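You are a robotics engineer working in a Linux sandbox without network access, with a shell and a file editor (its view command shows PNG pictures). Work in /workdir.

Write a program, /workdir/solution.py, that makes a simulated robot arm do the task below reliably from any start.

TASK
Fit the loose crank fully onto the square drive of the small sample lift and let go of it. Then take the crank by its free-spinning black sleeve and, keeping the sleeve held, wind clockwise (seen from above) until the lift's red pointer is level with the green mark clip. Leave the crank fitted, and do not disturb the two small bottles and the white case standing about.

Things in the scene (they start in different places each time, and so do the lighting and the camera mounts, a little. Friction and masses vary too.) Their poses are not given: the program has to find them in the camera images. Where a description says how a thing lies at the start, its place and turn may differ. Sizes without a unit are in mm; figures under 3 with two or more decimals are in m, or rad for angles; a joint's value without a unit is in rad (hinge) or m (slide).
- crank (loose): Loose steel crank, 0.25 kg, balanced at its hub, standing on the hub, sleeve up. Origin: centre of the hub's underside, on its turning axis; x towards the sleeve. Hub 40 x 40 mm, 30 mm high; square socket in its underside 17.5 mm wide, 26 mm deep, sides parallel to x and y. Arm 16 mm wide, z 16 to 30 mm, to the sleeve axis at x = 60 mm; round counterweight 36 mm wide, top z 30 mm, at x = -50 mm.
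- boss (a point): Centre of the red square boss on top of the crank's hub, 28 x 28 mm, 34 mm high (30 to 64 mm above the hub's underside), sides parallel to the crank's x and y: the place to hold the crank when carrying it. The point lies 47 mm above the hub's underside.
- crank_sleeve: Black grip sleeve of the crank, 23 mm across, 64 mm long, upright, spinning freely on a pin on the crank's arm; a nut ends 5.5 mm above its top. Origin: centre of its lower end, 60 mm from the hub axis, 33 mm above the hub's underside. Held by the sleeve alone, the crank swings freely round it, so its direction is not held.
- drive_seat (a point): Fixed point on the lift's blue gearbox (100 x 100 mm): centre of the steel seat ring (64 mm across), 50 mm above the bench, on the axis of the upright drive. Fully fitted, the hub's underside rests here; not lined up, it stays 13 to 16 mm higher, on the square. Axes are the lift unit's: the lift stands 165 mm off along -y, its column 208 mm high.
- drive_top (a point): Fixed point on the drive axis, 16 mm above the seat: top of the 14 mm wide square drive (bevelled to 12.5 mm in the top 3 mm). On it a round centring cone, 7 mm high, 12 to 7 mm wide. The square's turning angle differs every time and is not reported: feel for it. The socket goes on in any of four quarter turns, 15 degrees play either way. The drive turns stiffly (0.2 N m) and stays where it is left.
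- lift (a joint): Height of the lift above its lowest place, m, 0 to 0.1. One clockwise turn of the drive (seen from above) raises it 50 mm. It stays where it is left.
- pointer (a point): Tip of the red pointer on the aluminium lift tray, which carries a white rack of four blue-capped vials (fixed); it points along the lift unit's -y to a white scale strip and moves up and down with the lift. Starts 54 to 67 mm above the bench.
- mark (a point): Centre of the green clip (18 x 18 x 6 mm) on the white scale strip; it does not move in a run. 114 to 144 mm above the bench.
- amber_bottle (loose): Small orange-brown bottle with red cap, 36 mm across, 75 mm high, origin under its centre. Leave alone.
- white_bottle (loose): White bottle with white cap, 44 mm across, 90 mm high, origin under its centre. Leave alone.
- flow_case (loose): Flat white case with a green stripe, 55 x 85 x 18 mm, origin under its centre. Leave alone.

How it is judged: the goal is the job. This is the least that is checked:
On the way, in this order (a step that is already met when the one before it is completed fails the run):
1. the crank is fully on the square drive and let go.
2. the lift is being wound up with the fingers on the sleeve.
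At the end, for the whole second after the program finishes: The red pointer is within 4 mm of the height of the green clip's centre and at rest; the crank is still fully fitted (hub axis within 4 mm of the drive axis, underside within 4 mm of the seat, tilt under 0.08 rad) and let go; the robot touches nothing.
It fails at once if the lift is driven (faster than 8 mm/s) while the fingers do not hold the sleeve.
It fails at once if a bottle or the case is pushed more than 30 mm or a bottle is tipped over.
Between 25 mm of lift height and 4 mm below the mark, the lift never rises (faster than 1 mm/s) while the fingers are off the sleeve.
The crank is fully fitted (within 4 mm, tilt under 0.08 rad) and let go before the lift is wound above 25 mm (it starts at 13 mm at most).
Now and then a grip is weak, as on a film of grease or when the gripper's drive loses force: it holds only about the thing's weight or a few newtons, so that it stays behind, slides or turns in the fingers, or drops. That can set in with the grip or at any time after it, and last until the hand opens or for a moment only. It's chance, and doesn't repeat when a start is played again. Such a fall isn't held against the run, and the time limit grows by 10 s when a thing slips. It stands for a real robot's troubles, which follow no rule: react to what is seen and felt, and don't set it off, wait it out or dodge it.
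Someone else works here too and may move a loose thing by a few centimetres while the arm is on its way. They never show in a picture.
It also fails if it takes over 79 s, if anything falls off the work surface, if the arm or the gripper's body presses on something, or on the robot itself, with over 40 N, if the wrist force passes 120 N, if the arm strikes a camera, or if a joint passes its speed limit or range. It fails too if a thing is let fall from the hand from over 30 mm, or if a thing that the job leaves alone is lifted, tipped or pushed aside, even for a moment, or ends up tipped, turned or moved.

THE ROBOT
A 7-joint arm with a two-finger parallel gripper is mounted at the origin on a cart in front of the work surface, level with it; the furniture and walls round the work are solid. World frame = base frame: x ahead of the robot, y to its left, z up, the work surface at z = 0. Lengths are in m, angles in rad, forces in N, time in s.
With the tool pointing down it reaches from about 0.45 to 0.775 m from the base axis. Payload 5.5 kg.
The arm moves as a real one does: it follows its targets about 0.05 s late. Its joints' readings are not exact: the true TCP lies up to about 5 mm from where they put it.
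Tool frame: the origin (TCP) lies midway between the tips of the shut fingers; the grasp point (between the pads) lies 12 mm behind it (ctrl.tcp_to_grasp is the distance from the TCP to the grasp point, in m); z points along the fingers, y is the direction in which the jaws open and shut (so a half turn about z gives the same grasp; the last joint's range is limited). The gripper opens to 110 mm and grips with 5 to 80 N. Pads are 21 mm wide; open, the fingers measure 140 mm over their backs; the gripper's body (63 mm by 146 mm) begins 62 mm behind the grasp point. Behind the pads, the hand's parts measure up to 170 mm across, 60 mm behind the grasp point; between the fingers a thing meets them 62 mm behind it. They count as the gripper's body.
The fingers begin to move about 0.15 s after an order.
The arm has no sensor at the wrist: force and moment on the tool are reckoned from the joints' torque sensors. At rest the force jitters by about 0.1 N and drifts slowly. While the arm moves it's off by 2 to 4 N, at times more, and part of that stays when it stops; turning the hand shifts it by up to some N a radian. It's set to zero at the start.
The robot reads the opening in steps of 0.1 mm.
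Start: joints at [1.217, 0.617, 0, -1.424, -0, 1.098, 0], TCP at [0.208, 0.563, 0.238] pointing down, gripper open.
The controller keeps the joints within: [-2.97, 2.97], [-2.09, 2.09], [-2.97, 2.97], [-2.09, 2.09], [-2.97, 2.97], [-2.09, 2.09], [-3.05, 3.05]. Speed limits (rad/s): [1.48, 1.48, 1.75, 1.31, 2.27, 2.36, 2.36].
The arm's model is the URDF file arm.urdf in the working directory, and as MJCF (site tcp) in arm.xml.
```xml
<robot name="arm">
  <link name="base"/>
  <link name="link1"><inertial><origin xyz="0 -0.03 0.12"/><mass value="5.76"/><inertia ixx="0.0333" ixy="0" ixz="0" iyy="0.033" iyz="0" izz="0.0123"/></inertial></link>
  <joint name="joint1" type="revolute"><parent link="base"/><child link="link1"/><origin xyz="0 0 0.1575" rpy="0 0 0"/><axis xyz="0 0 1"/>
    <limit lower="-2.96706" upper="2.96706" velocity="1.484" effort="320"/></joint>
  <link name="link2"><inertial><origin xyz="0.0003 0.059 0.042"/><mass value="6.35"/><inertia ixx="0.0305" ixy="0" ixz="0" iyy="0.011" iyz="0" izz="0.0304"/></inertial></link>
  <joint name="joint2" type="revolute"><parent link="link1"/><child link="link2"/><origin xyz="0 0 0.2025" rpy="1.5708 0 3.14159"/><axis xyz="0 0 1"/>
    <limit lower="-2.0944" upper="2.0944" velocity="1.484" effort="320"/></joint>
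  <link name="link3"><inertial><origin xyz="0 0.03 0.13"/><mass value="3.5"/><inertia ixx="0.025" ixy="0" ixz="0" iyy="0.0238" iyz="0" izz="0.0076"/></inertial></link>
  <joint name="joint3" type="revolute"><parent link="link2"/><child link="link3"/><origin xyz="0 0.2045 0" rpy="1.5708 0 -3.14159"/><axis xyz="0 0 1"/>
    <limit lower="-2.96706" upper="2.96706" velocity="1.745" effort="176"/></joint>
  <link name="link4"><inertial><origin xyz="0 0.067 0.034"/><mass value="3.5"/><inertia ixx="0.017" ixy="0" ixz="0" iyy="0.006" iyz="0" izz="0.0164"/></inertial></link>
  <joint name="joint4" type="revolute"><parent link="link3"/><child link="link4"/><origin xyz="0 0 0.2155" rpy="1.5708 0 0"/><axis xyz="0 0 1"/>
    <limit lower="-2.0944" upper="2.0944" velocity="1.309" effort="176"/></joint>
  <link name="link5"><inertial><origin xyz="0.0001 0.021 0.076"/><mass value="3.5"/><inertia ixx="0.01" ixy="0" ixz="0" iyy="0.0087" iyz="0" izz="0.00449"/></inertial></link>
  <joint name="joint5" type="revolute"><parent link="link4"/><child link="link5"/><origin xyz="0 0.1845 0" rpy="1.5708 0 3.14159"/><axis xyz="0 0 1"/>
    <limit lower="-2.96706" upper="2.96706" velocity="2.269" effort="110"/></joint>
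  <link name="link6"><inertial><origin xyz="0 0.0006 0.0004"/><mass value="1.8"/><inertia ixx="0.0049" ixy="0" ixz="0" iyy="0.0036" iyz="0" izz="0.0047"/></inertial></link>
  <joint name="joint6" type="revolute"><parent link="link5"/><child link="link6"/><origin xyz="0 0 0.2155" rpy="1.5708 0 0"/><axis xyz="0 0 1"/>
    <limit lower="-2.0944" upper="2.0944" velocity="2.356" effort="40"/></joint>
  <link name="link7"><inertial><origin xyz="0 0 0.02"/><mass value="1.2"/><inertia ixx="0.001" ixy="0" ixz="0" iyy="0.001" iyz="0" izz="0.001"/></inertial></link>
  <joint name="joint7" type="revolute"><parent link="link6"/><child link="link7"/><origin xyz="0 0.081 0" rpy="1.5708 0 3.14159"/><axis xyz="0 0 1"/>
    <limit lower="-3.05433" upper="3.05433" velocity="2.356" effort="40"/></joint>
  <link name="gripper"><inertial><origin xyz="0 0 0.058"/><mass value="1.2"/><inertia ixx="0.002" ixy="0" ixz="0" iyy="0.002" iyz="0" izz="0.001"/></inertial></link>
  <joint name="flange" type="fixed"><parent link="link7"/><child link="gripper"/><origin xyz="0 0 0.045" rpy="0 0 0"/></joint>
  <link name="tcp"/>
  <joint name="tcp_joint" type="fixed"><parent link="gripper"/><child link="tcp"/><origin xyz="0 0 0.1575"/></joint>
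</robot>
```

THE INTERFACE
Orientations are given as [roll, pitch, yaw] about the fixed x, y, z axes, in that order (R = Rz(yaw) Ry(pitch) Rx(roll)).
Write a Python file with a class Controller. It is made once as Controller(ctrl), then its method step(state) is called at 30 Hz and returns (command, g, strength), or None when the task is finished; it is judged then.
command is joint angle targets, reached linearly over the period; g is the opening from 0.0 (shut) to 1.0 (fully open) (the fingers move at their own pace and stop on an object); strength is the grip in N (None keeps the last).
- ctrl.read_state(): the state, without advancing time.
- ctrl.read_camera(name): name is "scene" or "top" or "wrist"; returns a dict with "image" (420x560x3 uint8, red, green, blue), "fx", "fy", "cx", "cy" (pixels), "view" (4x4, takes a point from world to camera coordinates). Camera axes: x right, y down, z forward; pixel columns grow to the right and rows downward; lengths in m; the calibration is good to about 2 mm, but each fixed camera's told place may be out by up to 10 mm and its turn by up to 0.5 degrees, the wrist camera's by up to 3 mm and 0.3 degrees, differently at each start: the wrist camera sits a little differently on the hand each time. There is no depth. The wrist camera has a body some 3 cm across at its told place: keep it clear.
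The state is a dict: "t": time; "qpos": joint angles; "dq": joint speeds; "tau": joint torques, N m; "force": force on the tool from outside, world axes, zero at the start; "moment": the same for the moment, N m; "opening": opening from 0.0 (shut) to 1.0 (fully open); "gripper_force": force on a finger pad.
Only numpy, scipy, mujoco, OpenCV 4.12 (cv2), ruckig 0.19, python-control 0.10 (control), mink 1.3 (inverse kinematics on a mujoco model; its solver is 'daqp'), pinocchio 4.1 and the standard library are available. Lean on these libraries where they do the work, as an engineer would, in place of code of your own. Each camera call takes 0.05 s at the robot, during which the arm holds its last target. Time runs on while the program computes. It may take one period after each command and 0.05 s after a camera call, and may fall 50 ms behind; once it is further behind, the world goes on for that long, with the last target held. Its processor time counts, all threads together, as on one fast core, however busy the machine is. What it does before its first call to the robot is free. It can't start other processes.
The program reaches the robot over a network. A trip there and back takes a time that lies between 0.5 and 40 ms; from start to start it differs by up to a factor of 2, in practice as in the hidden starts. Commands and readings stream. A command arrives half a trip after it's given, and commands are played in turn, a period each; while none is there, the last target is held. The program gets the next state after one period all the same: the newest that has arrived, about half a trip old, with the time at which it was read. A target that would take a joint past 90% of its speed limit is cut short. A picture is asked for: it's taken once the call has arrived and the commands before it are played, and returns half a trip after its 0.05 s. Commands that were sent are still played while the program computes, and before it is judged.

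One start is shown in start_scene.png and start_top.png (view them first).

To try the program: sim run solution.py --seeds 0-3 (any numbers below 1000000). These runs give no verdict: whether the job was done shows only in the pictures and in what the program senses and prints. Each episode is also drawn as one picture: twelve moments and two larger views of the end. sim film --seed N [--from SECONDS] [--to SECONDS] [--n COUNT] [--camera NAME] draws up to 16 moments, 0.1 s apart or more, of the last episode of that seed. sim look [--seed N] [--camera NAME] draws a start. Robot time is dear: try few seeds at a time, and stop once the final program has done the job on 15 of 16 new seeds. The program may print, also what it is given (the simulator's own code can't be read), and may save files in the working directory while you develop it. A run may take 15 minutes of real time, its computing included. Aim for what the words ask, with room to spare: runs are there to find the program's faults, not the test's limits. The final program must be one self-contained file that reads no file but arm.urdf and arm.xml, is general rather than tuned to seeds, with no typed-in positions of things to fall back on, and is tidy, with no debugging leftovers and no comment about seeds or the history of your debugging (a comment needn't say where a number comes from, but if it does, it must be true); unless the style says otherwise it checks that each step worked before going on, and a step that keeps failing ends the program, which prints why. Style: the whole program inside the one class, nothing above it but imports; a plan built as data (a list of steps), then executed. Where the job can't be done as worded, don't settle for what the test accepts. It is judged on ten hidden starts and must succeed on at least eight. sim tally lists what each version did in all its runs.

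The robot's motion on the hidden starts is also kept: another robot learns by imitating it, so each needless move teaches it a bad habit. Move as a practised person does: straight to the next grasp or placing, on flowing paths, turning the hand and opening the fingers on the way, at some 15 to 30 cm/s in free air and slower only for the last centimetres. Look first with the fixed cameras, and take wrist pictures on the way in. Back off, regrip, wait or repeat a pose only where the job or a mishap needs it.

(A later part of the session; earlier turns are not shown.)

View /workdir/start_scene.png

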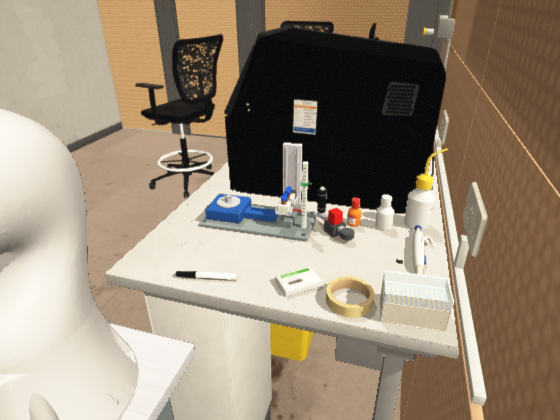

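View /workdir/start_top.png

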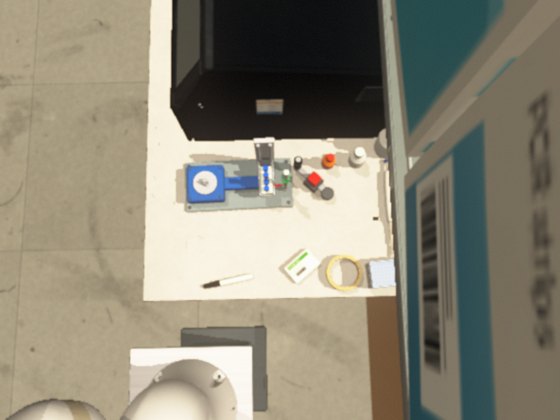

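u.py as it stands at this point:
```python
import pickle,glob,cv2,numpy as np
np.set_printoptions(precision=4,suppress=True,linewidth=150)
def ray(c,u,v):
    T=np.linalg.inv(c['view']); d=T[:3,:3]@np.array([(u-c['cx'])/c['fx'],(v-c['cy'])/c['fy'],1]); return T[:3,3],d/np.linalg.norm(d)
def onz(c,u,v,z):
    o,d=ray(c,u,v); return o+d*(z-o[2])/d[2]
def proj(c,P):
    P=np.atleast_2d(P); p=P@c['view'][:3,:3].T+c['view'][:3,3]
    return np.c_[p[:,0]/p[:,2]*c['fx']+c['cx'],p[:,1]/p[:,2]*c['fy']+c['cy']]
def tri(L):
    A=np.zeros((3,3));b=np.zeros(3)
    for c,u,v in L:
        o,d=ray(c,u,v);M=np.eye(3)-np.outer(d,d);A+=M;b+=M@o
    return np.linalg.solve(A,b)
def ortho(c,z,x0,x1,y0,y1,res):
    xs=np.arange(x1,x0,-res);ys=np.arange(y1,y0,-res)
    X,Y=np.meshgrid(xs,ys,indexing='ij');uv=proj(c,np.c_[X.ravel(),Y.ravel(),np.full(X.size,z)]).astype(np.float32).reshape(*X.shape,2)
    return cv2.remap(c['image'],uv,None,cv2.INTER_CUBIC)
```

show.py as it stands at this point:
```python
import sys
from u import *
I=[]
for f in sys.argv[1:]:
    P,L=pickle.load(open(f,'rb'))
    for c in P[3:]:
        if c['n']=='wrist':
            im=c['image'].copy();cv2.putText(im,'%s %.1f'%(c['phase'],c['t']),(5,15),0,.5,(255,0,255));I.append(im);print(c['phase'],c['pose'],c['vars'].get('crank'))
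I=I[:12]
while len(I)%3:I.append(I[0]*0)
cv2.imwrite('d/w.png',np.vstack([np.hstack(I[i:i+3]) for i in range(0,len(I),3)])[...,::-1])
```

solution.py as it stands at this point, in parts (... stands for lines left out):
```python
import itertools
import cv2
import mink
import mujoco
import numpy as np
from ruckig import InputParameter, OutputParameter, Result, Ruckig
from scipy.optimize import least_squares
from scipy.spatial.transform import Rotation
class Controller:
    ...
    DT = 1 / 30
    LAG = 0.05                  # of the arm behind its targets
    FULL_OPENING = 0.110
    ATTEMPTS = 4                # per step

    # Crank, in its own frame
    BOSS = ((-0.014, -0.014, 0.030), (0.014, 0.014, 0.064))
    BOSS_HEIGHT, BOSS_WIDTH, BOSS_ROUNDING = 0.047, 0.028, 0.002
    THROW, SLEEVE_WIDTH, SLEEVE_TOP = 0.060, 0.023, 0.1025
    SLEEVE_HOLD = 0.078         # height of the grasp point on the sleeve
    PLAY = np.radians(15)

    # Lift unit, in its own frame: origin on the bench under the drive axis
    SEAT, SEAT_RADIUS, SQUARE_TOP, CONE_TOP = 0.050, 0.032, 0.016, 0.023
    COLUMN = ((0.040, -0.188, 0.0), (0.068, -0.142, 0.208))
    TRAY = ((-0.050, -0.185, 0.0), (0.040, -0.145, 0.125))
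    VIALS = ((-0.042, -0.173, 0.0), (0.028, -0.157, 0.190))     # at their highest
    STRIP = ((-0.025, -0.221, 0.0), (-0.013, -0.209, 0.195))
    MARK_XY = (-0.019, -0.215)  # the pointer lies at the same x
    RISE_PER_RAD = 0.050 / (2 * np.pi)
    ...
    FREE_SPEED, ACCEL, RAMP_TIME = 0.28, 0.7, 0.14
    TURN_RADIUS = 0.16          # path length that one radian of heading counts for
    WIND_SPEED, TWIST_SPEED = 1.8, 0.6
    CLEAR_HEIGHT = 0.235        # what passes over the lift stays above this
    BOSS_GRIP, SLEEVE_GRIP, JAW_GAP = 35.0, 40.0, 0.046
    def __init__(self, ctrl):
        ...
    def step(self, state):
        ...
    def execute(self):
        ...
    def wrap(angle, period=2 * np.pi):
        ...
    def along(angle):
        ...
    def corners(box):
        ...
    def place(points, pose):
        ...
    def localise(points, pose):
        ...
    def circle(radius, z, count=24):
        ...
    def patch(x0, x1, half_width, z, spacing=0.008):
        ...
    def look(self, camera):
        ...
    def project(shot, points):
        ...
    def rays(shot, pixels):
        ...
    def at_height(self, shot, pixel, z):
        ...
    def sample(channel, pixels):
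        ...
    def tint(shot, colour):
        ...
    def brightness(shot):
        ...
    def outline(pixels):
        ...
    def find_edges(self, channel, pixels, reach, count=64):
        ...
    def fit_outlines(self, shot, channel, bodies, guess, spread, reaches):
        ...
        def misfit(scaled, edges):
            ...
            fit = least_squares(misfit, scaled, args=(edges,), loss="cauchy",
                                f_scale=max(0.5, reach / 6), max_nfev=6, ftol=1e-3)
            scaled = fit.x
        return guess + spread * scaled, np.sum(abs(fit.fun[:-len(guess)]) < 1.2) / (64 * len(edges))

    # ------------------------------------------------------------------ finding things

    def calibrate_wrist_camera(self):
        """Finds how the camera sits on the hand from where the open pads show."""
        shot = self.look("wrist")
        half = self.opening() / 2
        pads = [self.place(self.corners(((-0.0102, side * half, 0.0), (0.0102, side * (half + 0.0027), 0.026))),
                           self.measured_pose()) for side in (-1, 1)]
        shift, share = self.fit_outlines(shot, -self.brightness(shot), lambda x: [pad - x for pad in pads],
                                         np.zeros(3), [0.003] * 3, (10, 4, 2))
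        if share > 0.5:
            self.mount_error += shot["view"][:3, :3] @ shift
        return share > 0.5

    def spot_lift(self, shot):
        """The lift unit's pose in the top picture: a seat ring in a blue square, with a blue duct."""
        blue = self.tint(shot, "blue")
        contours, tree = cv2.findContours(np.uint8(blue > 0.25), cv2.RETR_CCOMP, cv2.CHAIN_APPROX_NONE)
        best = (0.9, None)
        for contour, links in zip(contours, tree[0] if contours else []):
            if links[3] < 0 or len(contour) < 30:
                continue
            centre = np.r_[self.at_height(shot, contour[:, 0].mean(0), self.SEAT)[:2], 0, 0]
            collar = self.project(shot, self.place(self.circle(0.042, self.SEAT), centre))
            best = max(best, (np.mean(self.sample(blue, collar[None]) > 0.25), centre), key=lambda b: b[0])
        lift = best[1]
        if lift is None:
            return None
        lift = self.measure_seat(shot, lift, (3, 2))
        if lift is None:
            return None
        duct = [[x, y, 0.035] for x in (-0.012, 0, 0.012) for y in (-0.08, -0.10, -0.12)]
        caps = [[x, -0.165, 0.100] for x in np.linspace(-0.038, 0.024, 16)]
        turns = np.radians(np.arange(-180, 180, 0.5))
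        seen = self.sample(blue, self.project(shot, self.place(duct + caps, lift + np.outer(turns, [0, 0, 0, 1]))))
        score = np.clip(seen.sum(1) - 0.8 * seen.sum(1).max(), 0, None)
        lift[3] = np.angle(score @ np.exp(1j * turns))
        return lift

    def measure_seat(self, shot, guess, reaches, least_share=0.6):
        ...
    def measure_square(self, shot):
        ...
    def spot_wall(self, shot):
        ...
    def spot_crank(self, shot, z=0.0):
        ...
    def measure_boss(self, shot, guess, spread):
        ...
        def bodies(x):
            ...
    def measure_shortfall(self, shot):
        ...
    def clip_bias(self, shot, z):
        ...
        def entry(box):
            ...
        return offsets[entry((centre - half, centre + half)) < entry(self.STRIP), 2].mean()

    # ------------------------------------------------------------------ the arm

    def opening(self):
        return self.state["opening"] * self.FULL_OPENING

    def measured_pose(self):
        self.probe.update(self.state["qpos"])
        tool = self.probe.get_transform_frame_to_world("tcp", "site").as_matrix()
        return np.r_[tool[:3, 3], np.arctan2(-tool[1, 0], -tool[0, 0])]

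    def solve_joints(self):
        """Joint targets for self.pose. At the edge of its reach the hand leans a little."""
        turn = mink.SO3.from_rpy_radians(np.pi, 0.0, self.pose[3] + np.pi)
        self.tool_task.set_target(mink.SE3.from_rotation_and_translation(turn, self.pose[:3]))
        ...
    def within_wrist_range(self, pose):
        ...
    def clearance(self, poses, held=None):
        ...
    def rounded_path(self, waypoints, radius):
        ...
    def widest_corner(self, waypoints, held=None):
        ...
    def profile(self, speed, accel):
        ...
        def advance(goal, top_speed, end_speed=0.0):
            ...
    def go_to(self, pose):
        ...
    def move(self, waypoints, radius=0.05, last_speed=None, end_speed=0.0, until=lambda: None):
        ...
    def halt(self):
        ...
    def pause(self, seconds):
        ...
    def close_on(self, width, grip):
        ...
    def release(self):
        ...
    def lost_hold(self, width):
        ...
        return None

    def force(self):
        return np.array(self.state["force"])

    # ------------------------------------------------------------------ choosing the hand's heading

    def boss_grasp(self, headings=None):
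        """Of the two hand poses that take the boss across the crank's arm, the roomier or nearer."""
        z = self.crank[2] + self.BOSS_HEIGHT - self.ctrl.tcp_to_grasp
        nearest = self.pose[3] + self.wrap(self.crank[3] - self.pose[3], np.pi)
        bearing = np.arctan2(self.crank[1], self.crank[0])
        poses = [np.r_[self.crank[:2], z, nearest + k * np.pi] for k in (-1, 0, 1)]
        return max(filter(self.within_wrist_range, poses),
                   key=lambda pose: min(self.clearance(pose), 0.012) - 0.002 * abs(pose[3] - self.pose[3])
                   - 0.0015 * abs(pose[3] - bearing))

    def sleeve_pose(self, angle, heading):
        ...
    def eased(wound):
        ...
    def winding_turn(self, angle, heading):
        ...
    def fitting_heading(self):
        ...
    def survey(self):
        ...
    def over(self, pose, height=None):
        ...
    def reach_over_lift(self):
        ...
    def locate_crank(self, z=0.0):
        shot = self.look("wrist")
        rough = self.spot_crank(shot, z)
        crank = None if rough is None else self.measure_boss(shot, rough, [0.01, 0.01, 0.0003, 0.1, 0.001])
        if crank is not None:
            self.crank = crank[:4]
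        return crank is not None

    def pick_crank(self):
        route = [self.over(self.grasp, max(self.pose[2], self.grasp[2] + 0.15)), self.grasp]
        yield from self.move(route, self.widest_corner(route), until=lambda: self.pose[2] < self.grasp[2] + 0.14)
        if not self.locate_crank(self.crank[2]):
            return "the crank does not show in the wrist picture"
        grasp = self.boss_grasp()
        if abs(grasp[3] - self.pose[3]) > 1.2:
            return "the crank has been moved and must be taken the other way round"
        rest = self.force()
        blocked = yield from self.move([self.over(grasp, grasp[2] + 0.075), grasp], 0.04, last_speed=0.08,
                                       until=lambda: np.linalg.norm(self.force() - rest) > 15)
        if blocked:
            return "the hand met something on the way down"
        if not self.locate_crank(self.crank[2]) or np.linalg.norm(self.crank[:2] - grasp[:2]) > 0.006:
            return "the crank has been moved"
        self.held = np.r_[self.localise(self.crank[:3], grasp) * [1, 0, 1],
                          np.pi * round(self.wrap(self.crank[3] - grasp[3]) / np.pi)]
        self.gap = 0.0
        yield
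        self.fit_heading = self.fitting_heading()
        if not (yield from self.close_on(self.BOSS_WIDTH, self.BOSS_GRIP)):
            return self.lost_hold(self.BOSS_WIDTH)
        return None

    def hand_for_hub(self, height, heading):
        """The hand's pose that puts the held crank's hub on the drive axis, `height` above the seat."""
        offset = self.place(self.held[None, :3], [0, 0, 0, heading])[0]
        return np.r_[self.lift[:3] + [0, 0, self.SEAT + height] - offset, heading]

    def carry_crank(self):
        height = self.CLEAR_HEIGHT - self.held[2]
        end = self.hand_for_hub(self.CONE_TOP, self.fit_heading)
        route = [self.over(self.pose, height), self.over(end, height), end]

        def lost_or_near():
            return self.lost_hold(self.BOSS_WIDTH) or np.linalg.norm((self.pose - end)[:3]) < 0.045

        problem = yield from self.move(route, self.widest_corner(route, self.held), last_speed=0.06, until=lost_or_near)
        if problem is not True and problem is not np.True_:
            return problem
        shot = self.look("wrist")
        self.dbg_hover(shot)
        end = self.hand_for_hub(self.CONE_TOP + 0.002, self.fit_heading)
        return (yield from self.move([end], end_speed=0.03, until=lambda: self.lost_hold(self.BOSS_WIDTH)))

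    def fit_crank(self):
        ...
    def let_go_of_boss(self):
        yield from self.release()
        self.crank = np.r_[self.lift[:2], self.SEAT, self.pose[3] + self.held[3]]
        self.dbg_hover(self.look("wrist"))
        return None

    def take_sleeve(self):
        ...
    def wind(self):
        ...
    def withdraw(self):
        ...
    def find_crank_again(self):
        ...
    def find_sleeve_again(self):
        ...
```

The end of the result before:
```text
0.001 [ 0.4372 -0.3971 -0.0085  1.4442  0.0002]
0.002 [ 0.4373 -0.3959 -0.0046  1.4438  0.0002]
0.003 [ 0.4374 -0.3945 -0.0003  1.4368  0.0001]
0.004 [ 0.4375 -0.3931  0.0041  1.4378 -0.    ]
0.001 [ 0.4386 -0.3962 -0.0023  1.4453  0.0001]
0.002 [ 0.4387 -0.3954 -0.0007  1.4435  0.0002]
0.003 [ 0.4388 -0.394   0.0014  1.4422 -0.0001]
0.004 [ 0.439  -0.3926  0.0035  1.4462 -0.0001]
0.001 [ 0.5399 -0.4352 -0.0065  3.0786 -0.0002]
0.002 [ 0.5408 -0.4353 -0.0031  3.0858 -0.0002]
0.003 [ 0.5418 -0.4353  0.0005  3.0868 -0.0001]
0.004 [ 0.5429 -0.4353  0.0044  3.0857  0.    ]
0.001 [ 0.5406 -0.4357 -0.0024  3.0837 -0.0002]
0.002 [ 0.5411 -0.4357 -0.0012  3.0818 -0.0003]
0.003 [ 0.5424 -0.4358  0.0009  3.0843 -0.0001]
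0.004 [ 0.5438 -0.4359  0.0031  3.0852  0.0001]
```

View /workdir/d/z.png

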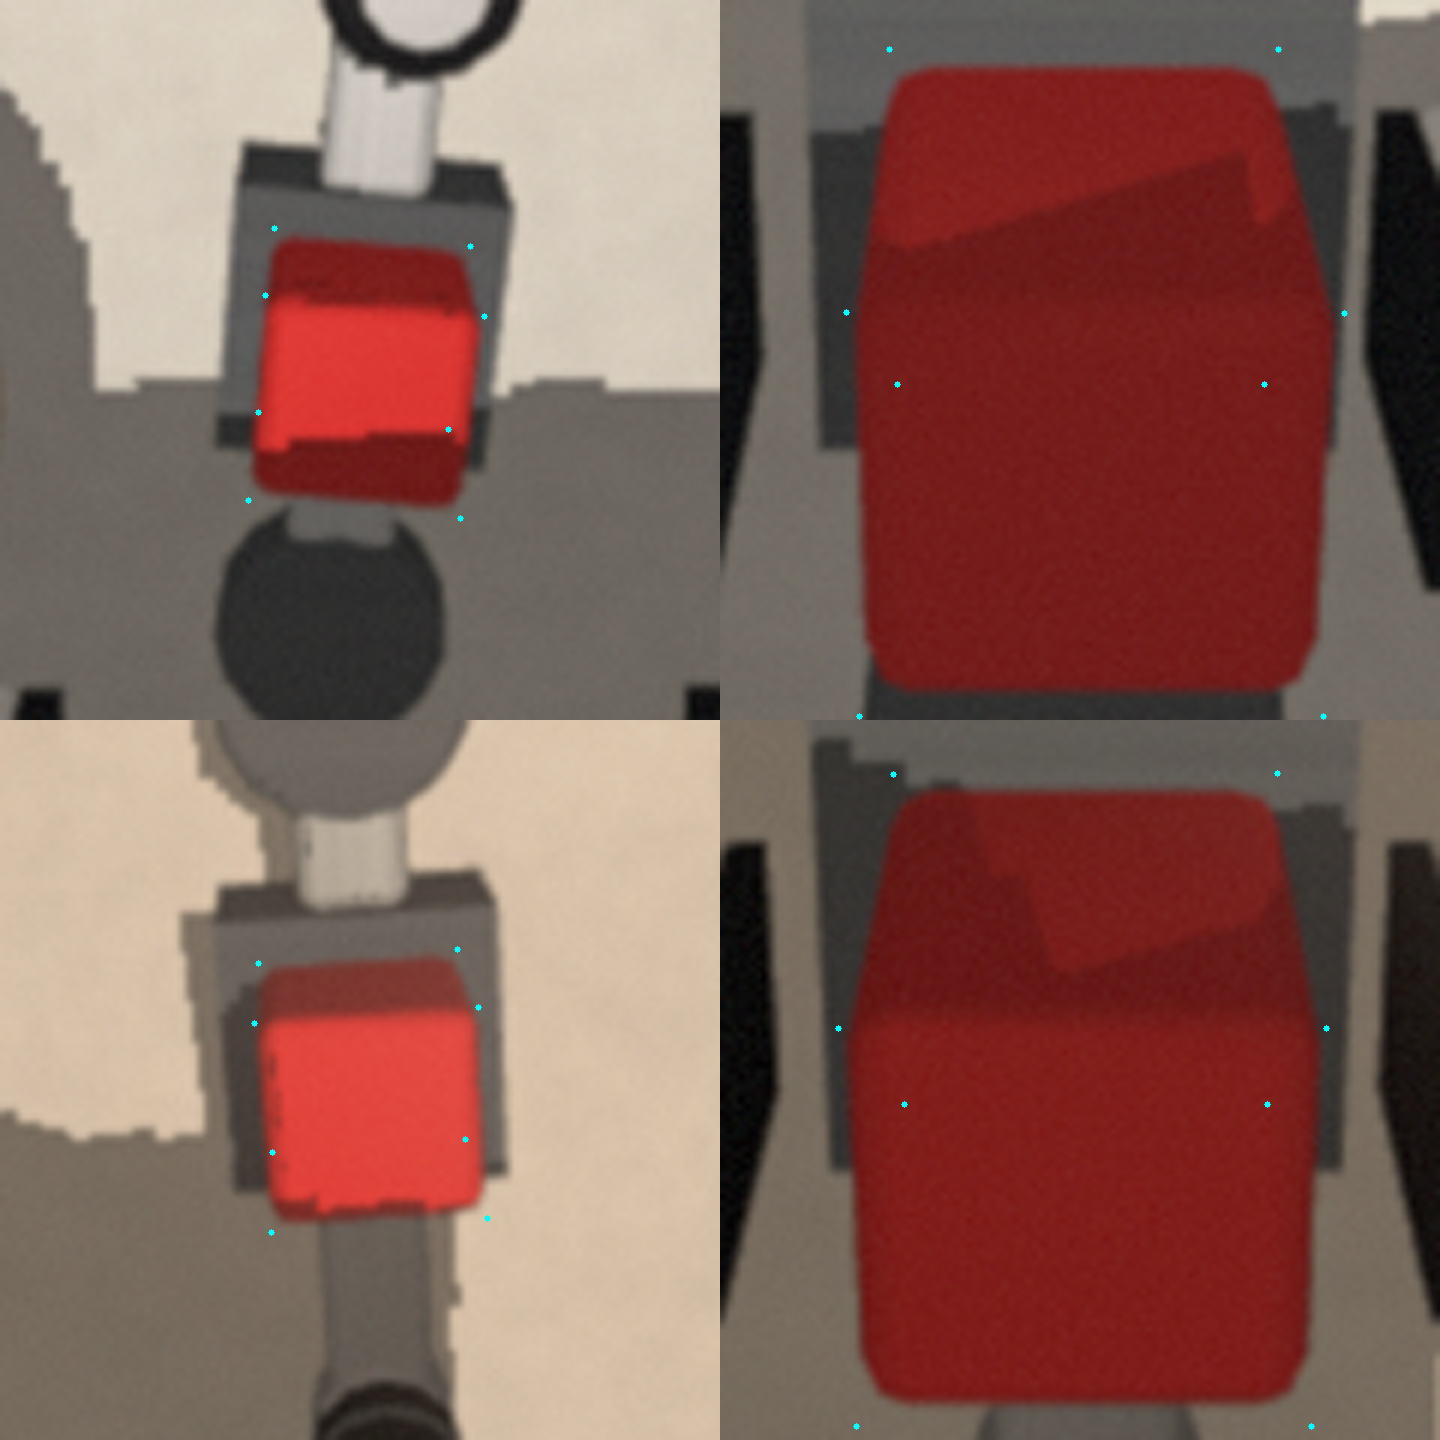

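```bash
cd /workdir; python - <<'E'
s=open('solution.py').read()
s=s.replace("0.047, 0.028, 0.002","0.047, 0.028, 0.0032")
s=s.replace("    SLEEVE_HOLD = 0.078         # height of the grasp point on the sleeve","    BOSS_HOLD, SLEEVE_HOLD = 0.050, 0.078      # heights of the grasp point")
s=s.replace("z = self.crank[2] + self.BOSS_HEIGHT - self.ctrl","z = self.crank[2] + self.BOSS_HOLD - self.ctrl").replace("def boss_grasp(self, headings=None)","def boss_grasp(self)")
s=s.replace('''        if not self.locate_crank(self.crank[2]) or np.linalg.norm(self.crank[:2] - grasp[:2]) > 0.006:
            return "the crank has been moved"
        self.held = np.r_[self.localise(self.crank[:3], grasp) * [1, 0, 1],
                          np.pi * round(self.wrap(self.crank[3] - grasp[3]) / np.pi)]
''','''        crank = self.measure_boss(self.look("wrist"), self.crank, [0.005, 0.005, 0.005, 0.1, 0.001])
        if crank is None or np.linalg.norm(crank[:2] - grasp[:2]) > 0.006:
            return "the crank has been moved"
        self.held = np.r_[self.localise(crank[:3], grasp) * [1, 0, 1],
                          np.pi * round(self.wrap(crank[3] - grasp[3]) / np.pi)]
        self.bench_z = crank[2]
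''')
s=s.replace('''        self.dbg_hover(shot)
        end''','''        print("held", self.held, self.measure_boss(dict(shot, view=self.hand_view), self.held, [0.005, 0.001, 0.005, 0.01, 0.1]), "ring", self.lift, self.measure_seat(shot, self.lift, (6, 2), 0.1), self.bench_z)
        end''')
s=s.replace('''        self.dbg_hover(self.look("wrist"))''','''        print("let go", self.crank, self.measure_boss(self.look("wrist"), self.crank, [0.005, 0.005, 0.005, 0.1, 0.05]))''')
a=s.index("    def calibrate_wrist_camera"); b=s.index("    def spot_lift")
s=s[:a]+'''    def calibrate_wrist_camera(self):
        """Finds how the camera sits on the hand from where the open pads show."""
        shot = self.look("wrist")
        shot["view"] = shot["view"] @ self.measured_tool() @ np.diag([-1, 1, -1, 1])
        half = self.opening() / 2
        pads = [self.corners(((-0.0102, side * half, 0.0), (0.0102, side * (half + 0.0027), 0.026))) for side in (-1, 1)]
        shift, share = self.fit_outlines(shot, -self.brightness(shot), lambda x: [pad - x for pad in pads],
                                         np.zeros(3), [0.003] * 3, (10, 4, 2))
        if share < 0.5:
            return False
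        self.mount_error = shot["view"][:3, :3] @ shift
        self.hand_view = shot["view"]       # from the hand's frame to the camera's
        self.hand_view[:3, 3] -= self.mount_error
        return True

'''+s[b:]
s=s.replace('''    def measured_pose(self):
        self.probe.update(self.state["qpos"])
        tool = self.probe.get_transform_frame_to_world("tcp", "site").as_matrix()
''','''    def measured_tool(self):
        self.probe.update(self.state["qpos"])
        return self.probe.get_transform_frame_to_world("tcp", "site").as_matrix()

    def measured_pose(self):
        tool = self.measured_tool()
''')
s=s.replace("self.place(self.held[None, :3]","self.place(self.held[None, :3]").replace("[0, 0, self.SEAT + height]","[0, 0, self.bench_z + self.SEAT + height]")
s=s.replace("[0.01, 0.01, 0.0003, 0.1, 0.001])\n        if crank is not None:\n            self.crank = crank[:4]","[0.01, 0.01, 0.0003, 0.1, 0.001])\n        if crank is not None:\n            self.crank = crank[:4]")
open('solution.py','w').write(s)
E
python mkdev.py && sim run dev.py --seeds 0-1
cat > plot.py <<'E'
import sys,matplotlib;matplotlib.use('Agg');import matplotlib.pyplot as plt
from u import *
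n=len(sys.argv)-1;fig,A=plt.subplots(4,n,figsize=(9*n,11),squeeze=False,sharex='col')
for f,a in zip(sys.argv[1:],A.T):
    P,L=pickle.load(open(f,'rb'));t=np.array([l['st']['t'] for l in L]);M=np.array([l['meas'] for l in L])
    a[0].plot(t,M[:,:3]);a[0].plot(t,M[:,3]/5)
    a[1].plot(t[1:],np.linalg.norm(np.diff(M[:,:3],axis=0),axis=1)/np.maximum(np.diff(t),1e-3));a[1].plot(t,[l['cpu'] for l in L])
    a[2].plot(t,[l['st']['force'] for l in L]);a[3].plot(t,[[l['st']['opening']*110,l['st']['gripper_force'],l['st']['moment'][2]*100] for l in L])
    for x in a:x.grid()
plt.tight_layout();plt.savefig('d/p.png',dpi=90)
E
python plot.py d/r2010*.pkl d/r2038*.pkl; python show.py d/r2010*.pkl d/r2038*.pkl >/dev/null
```

```text
seed 0: ran (21.72 s)
  peaks (forces smoothed over 0.04 s; joint_speed as a share of its limit): {'wrist_N': 63.92, 'joint_speed': 0.48}
  printed:
    held [ 0.00082188 -0.         -0.03581739  0.        ] [ 3.50599334e-04 -6.66602439e-05 -3.46245830e-02  3.00438590e-04
      2.68095055e-02] ring [ 0.46922697 -0.09286754  0.          0.23242623] [ 0.47008331 -0.09325977  0.          0.23242623] 0.0017848607224609744
    fit height -0.0016666666666665109 [-12.41881015   5.18474514  59.62371826]
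    let go [ 0.46922697 -0.09286754  0.05        2.25147474] [ 0.46952158 -0.09274139  0.05189257  2.25141106  0.0059831 ]
    mid 0.013104889517646101 0.013149805807668759
    20.4 s: done, pointer +0.5 mm from the mark.
    d/r2010_5185.pkl survey@0.0 reach@0.0 pick@3.1 carry@6.3 fit@10.3 let go@11.9 take sleeve@12.2 wind@13.4 withdraw@19.3 lift [ 0.469 -0.093  0.     0.232] sq 39
seed 1: ran (21.88 s)
  peaks (forces smoothed over 0.04 s; joint_speed as a share of its limit): {'wrist_N': 70.55, 'joint_speed': 0.45}
  printed:
    held [ 9.88395085e-04 -0.00000000e+00 -3.62522772e-02 -3.14159265e+00] [ 2.82117509e-04 -3.53594998e-05 -3.50199340e-02 -3.14098365e+00
     -3.28585251e-02] ring [ 0.51851477 -0.06494223  0.          0.212436  ] [ 0.51905017 -0.06449633  0.          0.212436  ] 0.001364845217989157
    fit height -0.0023333333333331596 [-18.46964486   1.67696682  69.8721758 ]
    let go [ 0.51851477 -0.06494223  0.05       -3.5081118 ] [ 5.18539762e-01 -6.48983592e-02  5.07136885e-02 -3.50806918e+00
     -3.37499561e-04]
    mid 0.014222664258566844 0.013370335064291434
    20.6 s: done, pointer -0.5 mm from the mark.
    d/r2038_4839.pkl survey@0.0 reach@0.0 pick@2.9 carry@6.5 fit@10.7 let go@12.3 take sleeve@12.6 wind@13.8 withdraw@19.5 lift [ 0.519 -0.065  0.     0.212] sq 69
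seed 0 drawn, picture: /workdir/pics/film_38_0.png
seed 1 drawn, picture: /workdir/pics/film_38_1.png
2 run
```

View /workdir/d/p.png

View /workdir/d/w.png

View /workdir/pics/film_38_0.png

```bash
cd /workdir; python -c "
from u import *
P,L=pickle.load(open('d/r2010_5185.pkl','rb'))
for l in [l for l in L if l['phase']=='fit'][-22:]+[l for l in L if l['phase']=='let go']: print(round(l['st']['t'],2),l['pose'][2].round(4),l['meas'][2].round(5),l['st']['force'].round(1),l['st']['moment'].round(2),round(l['st']['opening']*110,1),round(l['st']['gripper_force'],1),round(l['cpu'],3))"
```

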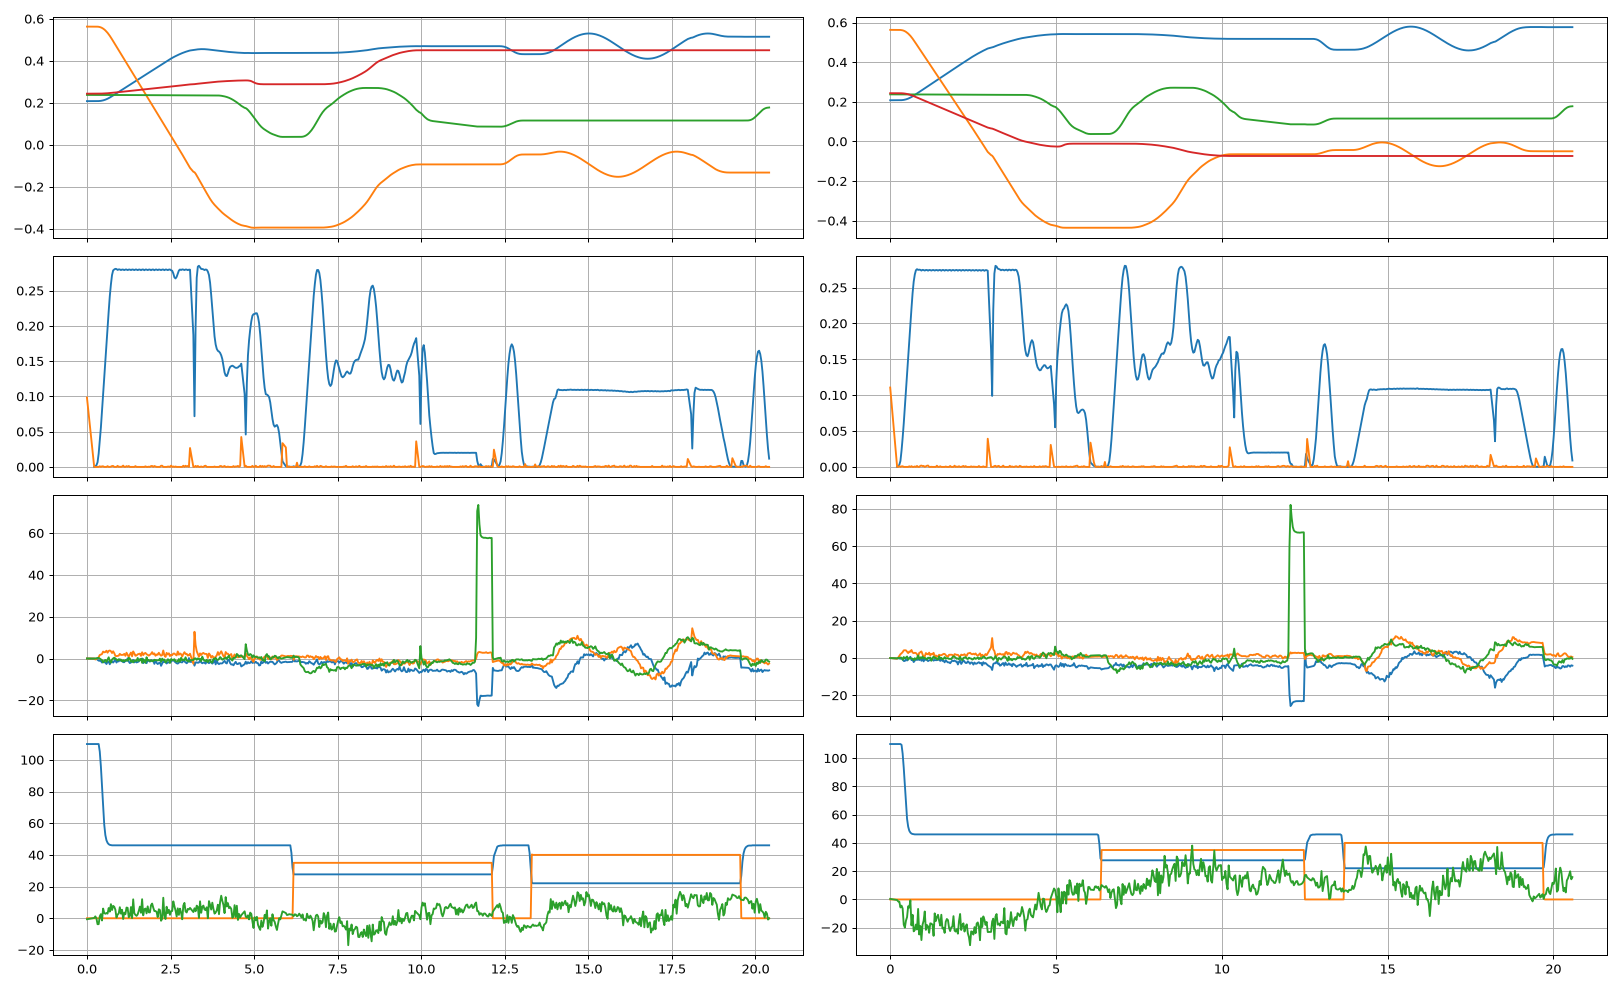

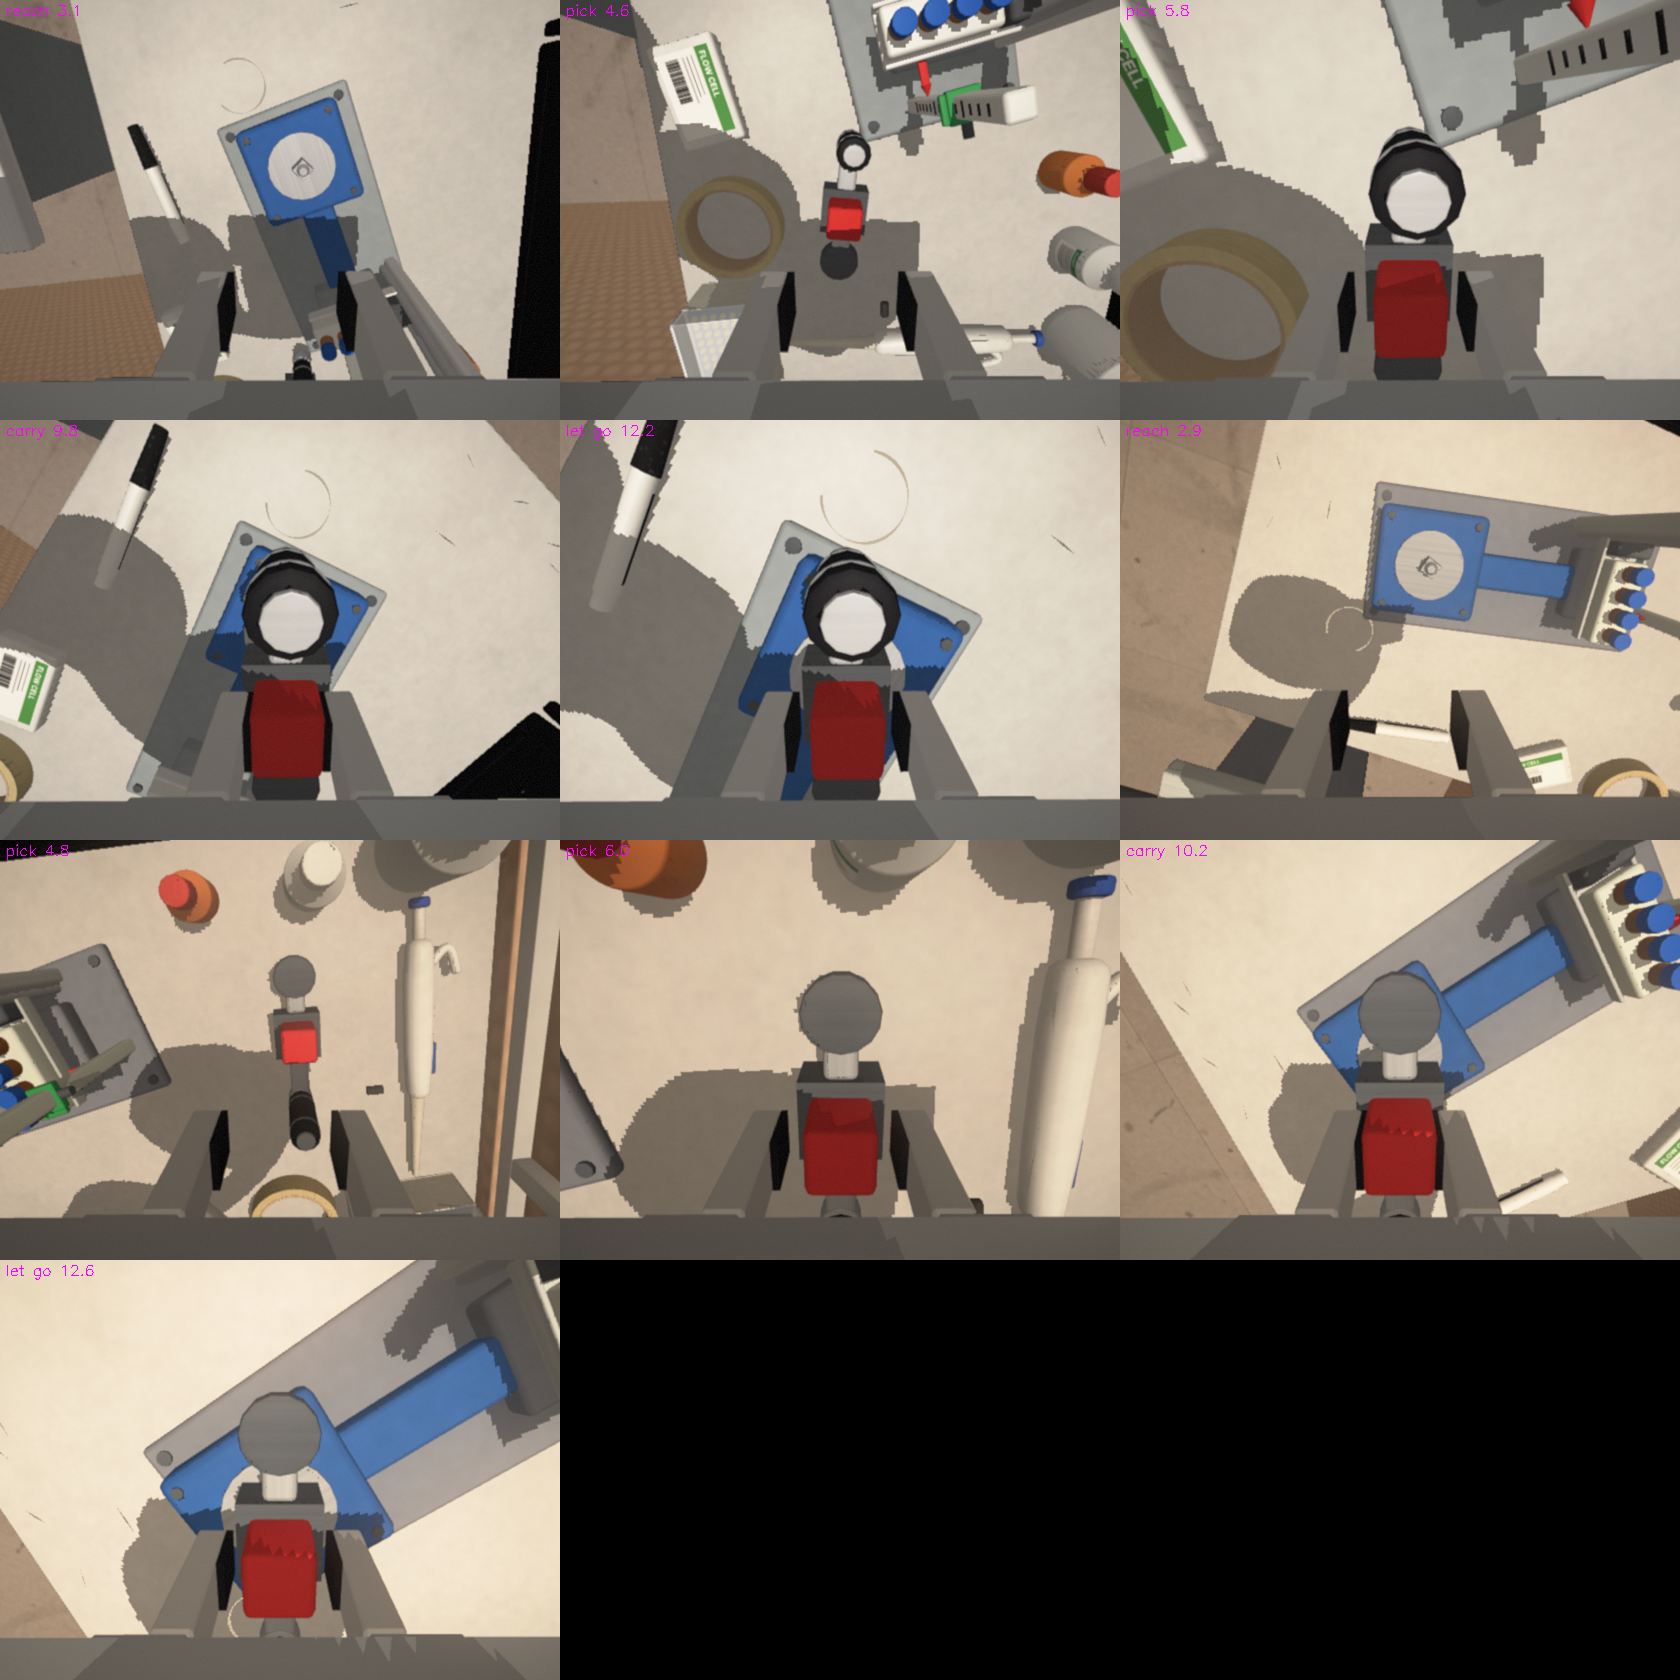

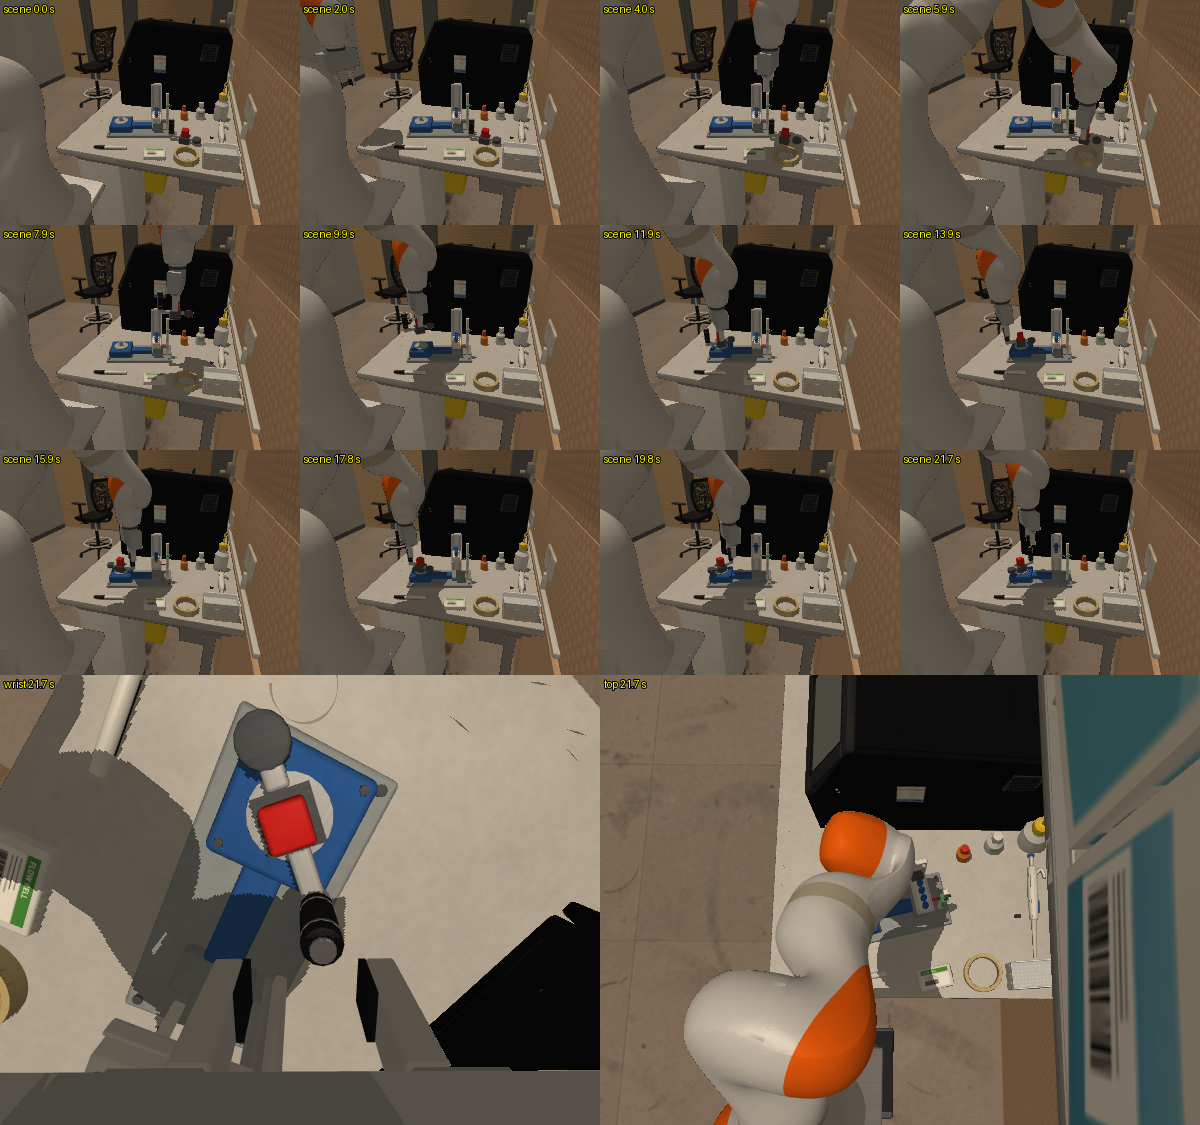

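```text
11.21 0.0939 0.09582 [-6.3 -1.6 -2.7] [-0.25  1.08  0.06] 27.7 35.0 0.0
11.24 0.0933 0.09516 [-6.7 -2.  -2.9] [-0.34  1.19  0.04] 27.7 35.0 0.001
11.28 0.0926 0.09449 [-7.6 -2.  -2.8] [-0.33  1.28  0.05] 27.7 35.0 0.0
11.31 0.0919 0.09382 [-6.9 -1.6 -2.7] [-0.25  1.18  0.07] 27.7 35.0 0.001
11.34 0.0913 0.09316 [-7.3 -1.2 -2.9] [-0.19  1.26  0.08] 27.7 35.0 0.001
11.38 0.0906 0.09249 [-7.  -1.7 -2.2] [-0.23  1.18  0.09] 27.7 35.0 0.0
11.41 0.0899 0.09182 [-6.5 -1.3 -2.5] [-0.17  1.13  0.07] 27.7 35.0 0.0
11.44 0.0893 0.09116 [-6.3 -1.5 -2.5] [-0.21  1.08  0.07] 27.7 35.0 0.0
11.47 0.0886 0.09049 [-6.1 -1.3 -3.1] [-0.2   1.07  0.08] 27.7 35.0 0.002
11.51 0.0879 0.08982 [-6.1 -1.2 -2.6] [-0.16  1.07  0.09] 27.7 35.0 0.0
11.54 0.0873 0.08916 [-5.6 -0.9 -1.9] [-0.11  0.92  0.06] 27.7 35.0 0.0
11.57 0.0866 0.08849 [-5.5 -1.  -2.1] [-0.12  0.91  0.07] 27.7 35.0 0.0
11.61 0.0859 0.08782 [-6.1 -0.9 -1.5] [-0.09  1.    0.09] 27.7 35.0 0.001
11.64 0.0859 0.08716 [-7.2 -0.1  9.9] [0.21 1.   0.1 ] 27.7 35.0 0.001
11.68 0.0859 0.08689 [-21.9   2.2  70.6] [0.34 4.28 0.05] 27.7 35.0 0.001
11.71 0.0859 0.08685 [-22.7   3.   73.5] [0.48 4.43 0.04] 27.7 35.0 0.0
11.74 0.0859 0.08689 [-19.8   3.1  64.3] [0.51 3.71 0.02] 27.7 35.0 0.001
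11.78 0.0859 0.0869 [-17.8   3.   59. ] [0.48 3.5  0.03] 27.7 35.0 0.0
11.81 0.0859 0.08691 [-17.8   2.9  58.2] [0.45 3.51 0.03] 27.7 35.0 0.0
11.84 0.0859 0.08691 [-18.    2.7  57.9] [0.45 3.49 0.02] 27.7 35.0 0.0
11.88 0.0859 0.08691 [-17.9   2.8  57.7] [0.44 3.49 0.03] 27.7 35.0 0.0
11.91 0.0859 0.08691 [-17.9   2.8  57.8] [0.45 3.48 0.03] 27.7 35.0 0.0
11.94 0.0859 0.08691 [-17.8   3.   57.7] [0.44 3.48 0.02] 27.7 35.0 0.001
11.97 0.0859 0.08691 [-17.7   2.7  57.6] [0.45 3.47 0.01] 27.7 35.0 0.0
12.01 0.0859 0.08691 [-17.7   2.7  57.6] [0.46 3.46 0.01] 27.7 35.0 0.001
12.04 0.0859 0.08691 [-17.8   2.8  57.8] [0.44 3.5  0.03] 27.7 35.0 0.0
12.07 0.0859 0.08691 [-17.8   2.9  57.6] [0.42 3.49 0.02] 27.7 35.0 0.001
12.11 0.0859 0.08691 [-17.7   2.8  57.7] [0.43 3.49 0.01] 27.7 35.0 0.0
12.14 0.0859 0.08653 [-4.5 -1.7  0.5] [-0.26  0.84  0.04] 32.5 0.0 0.0
```

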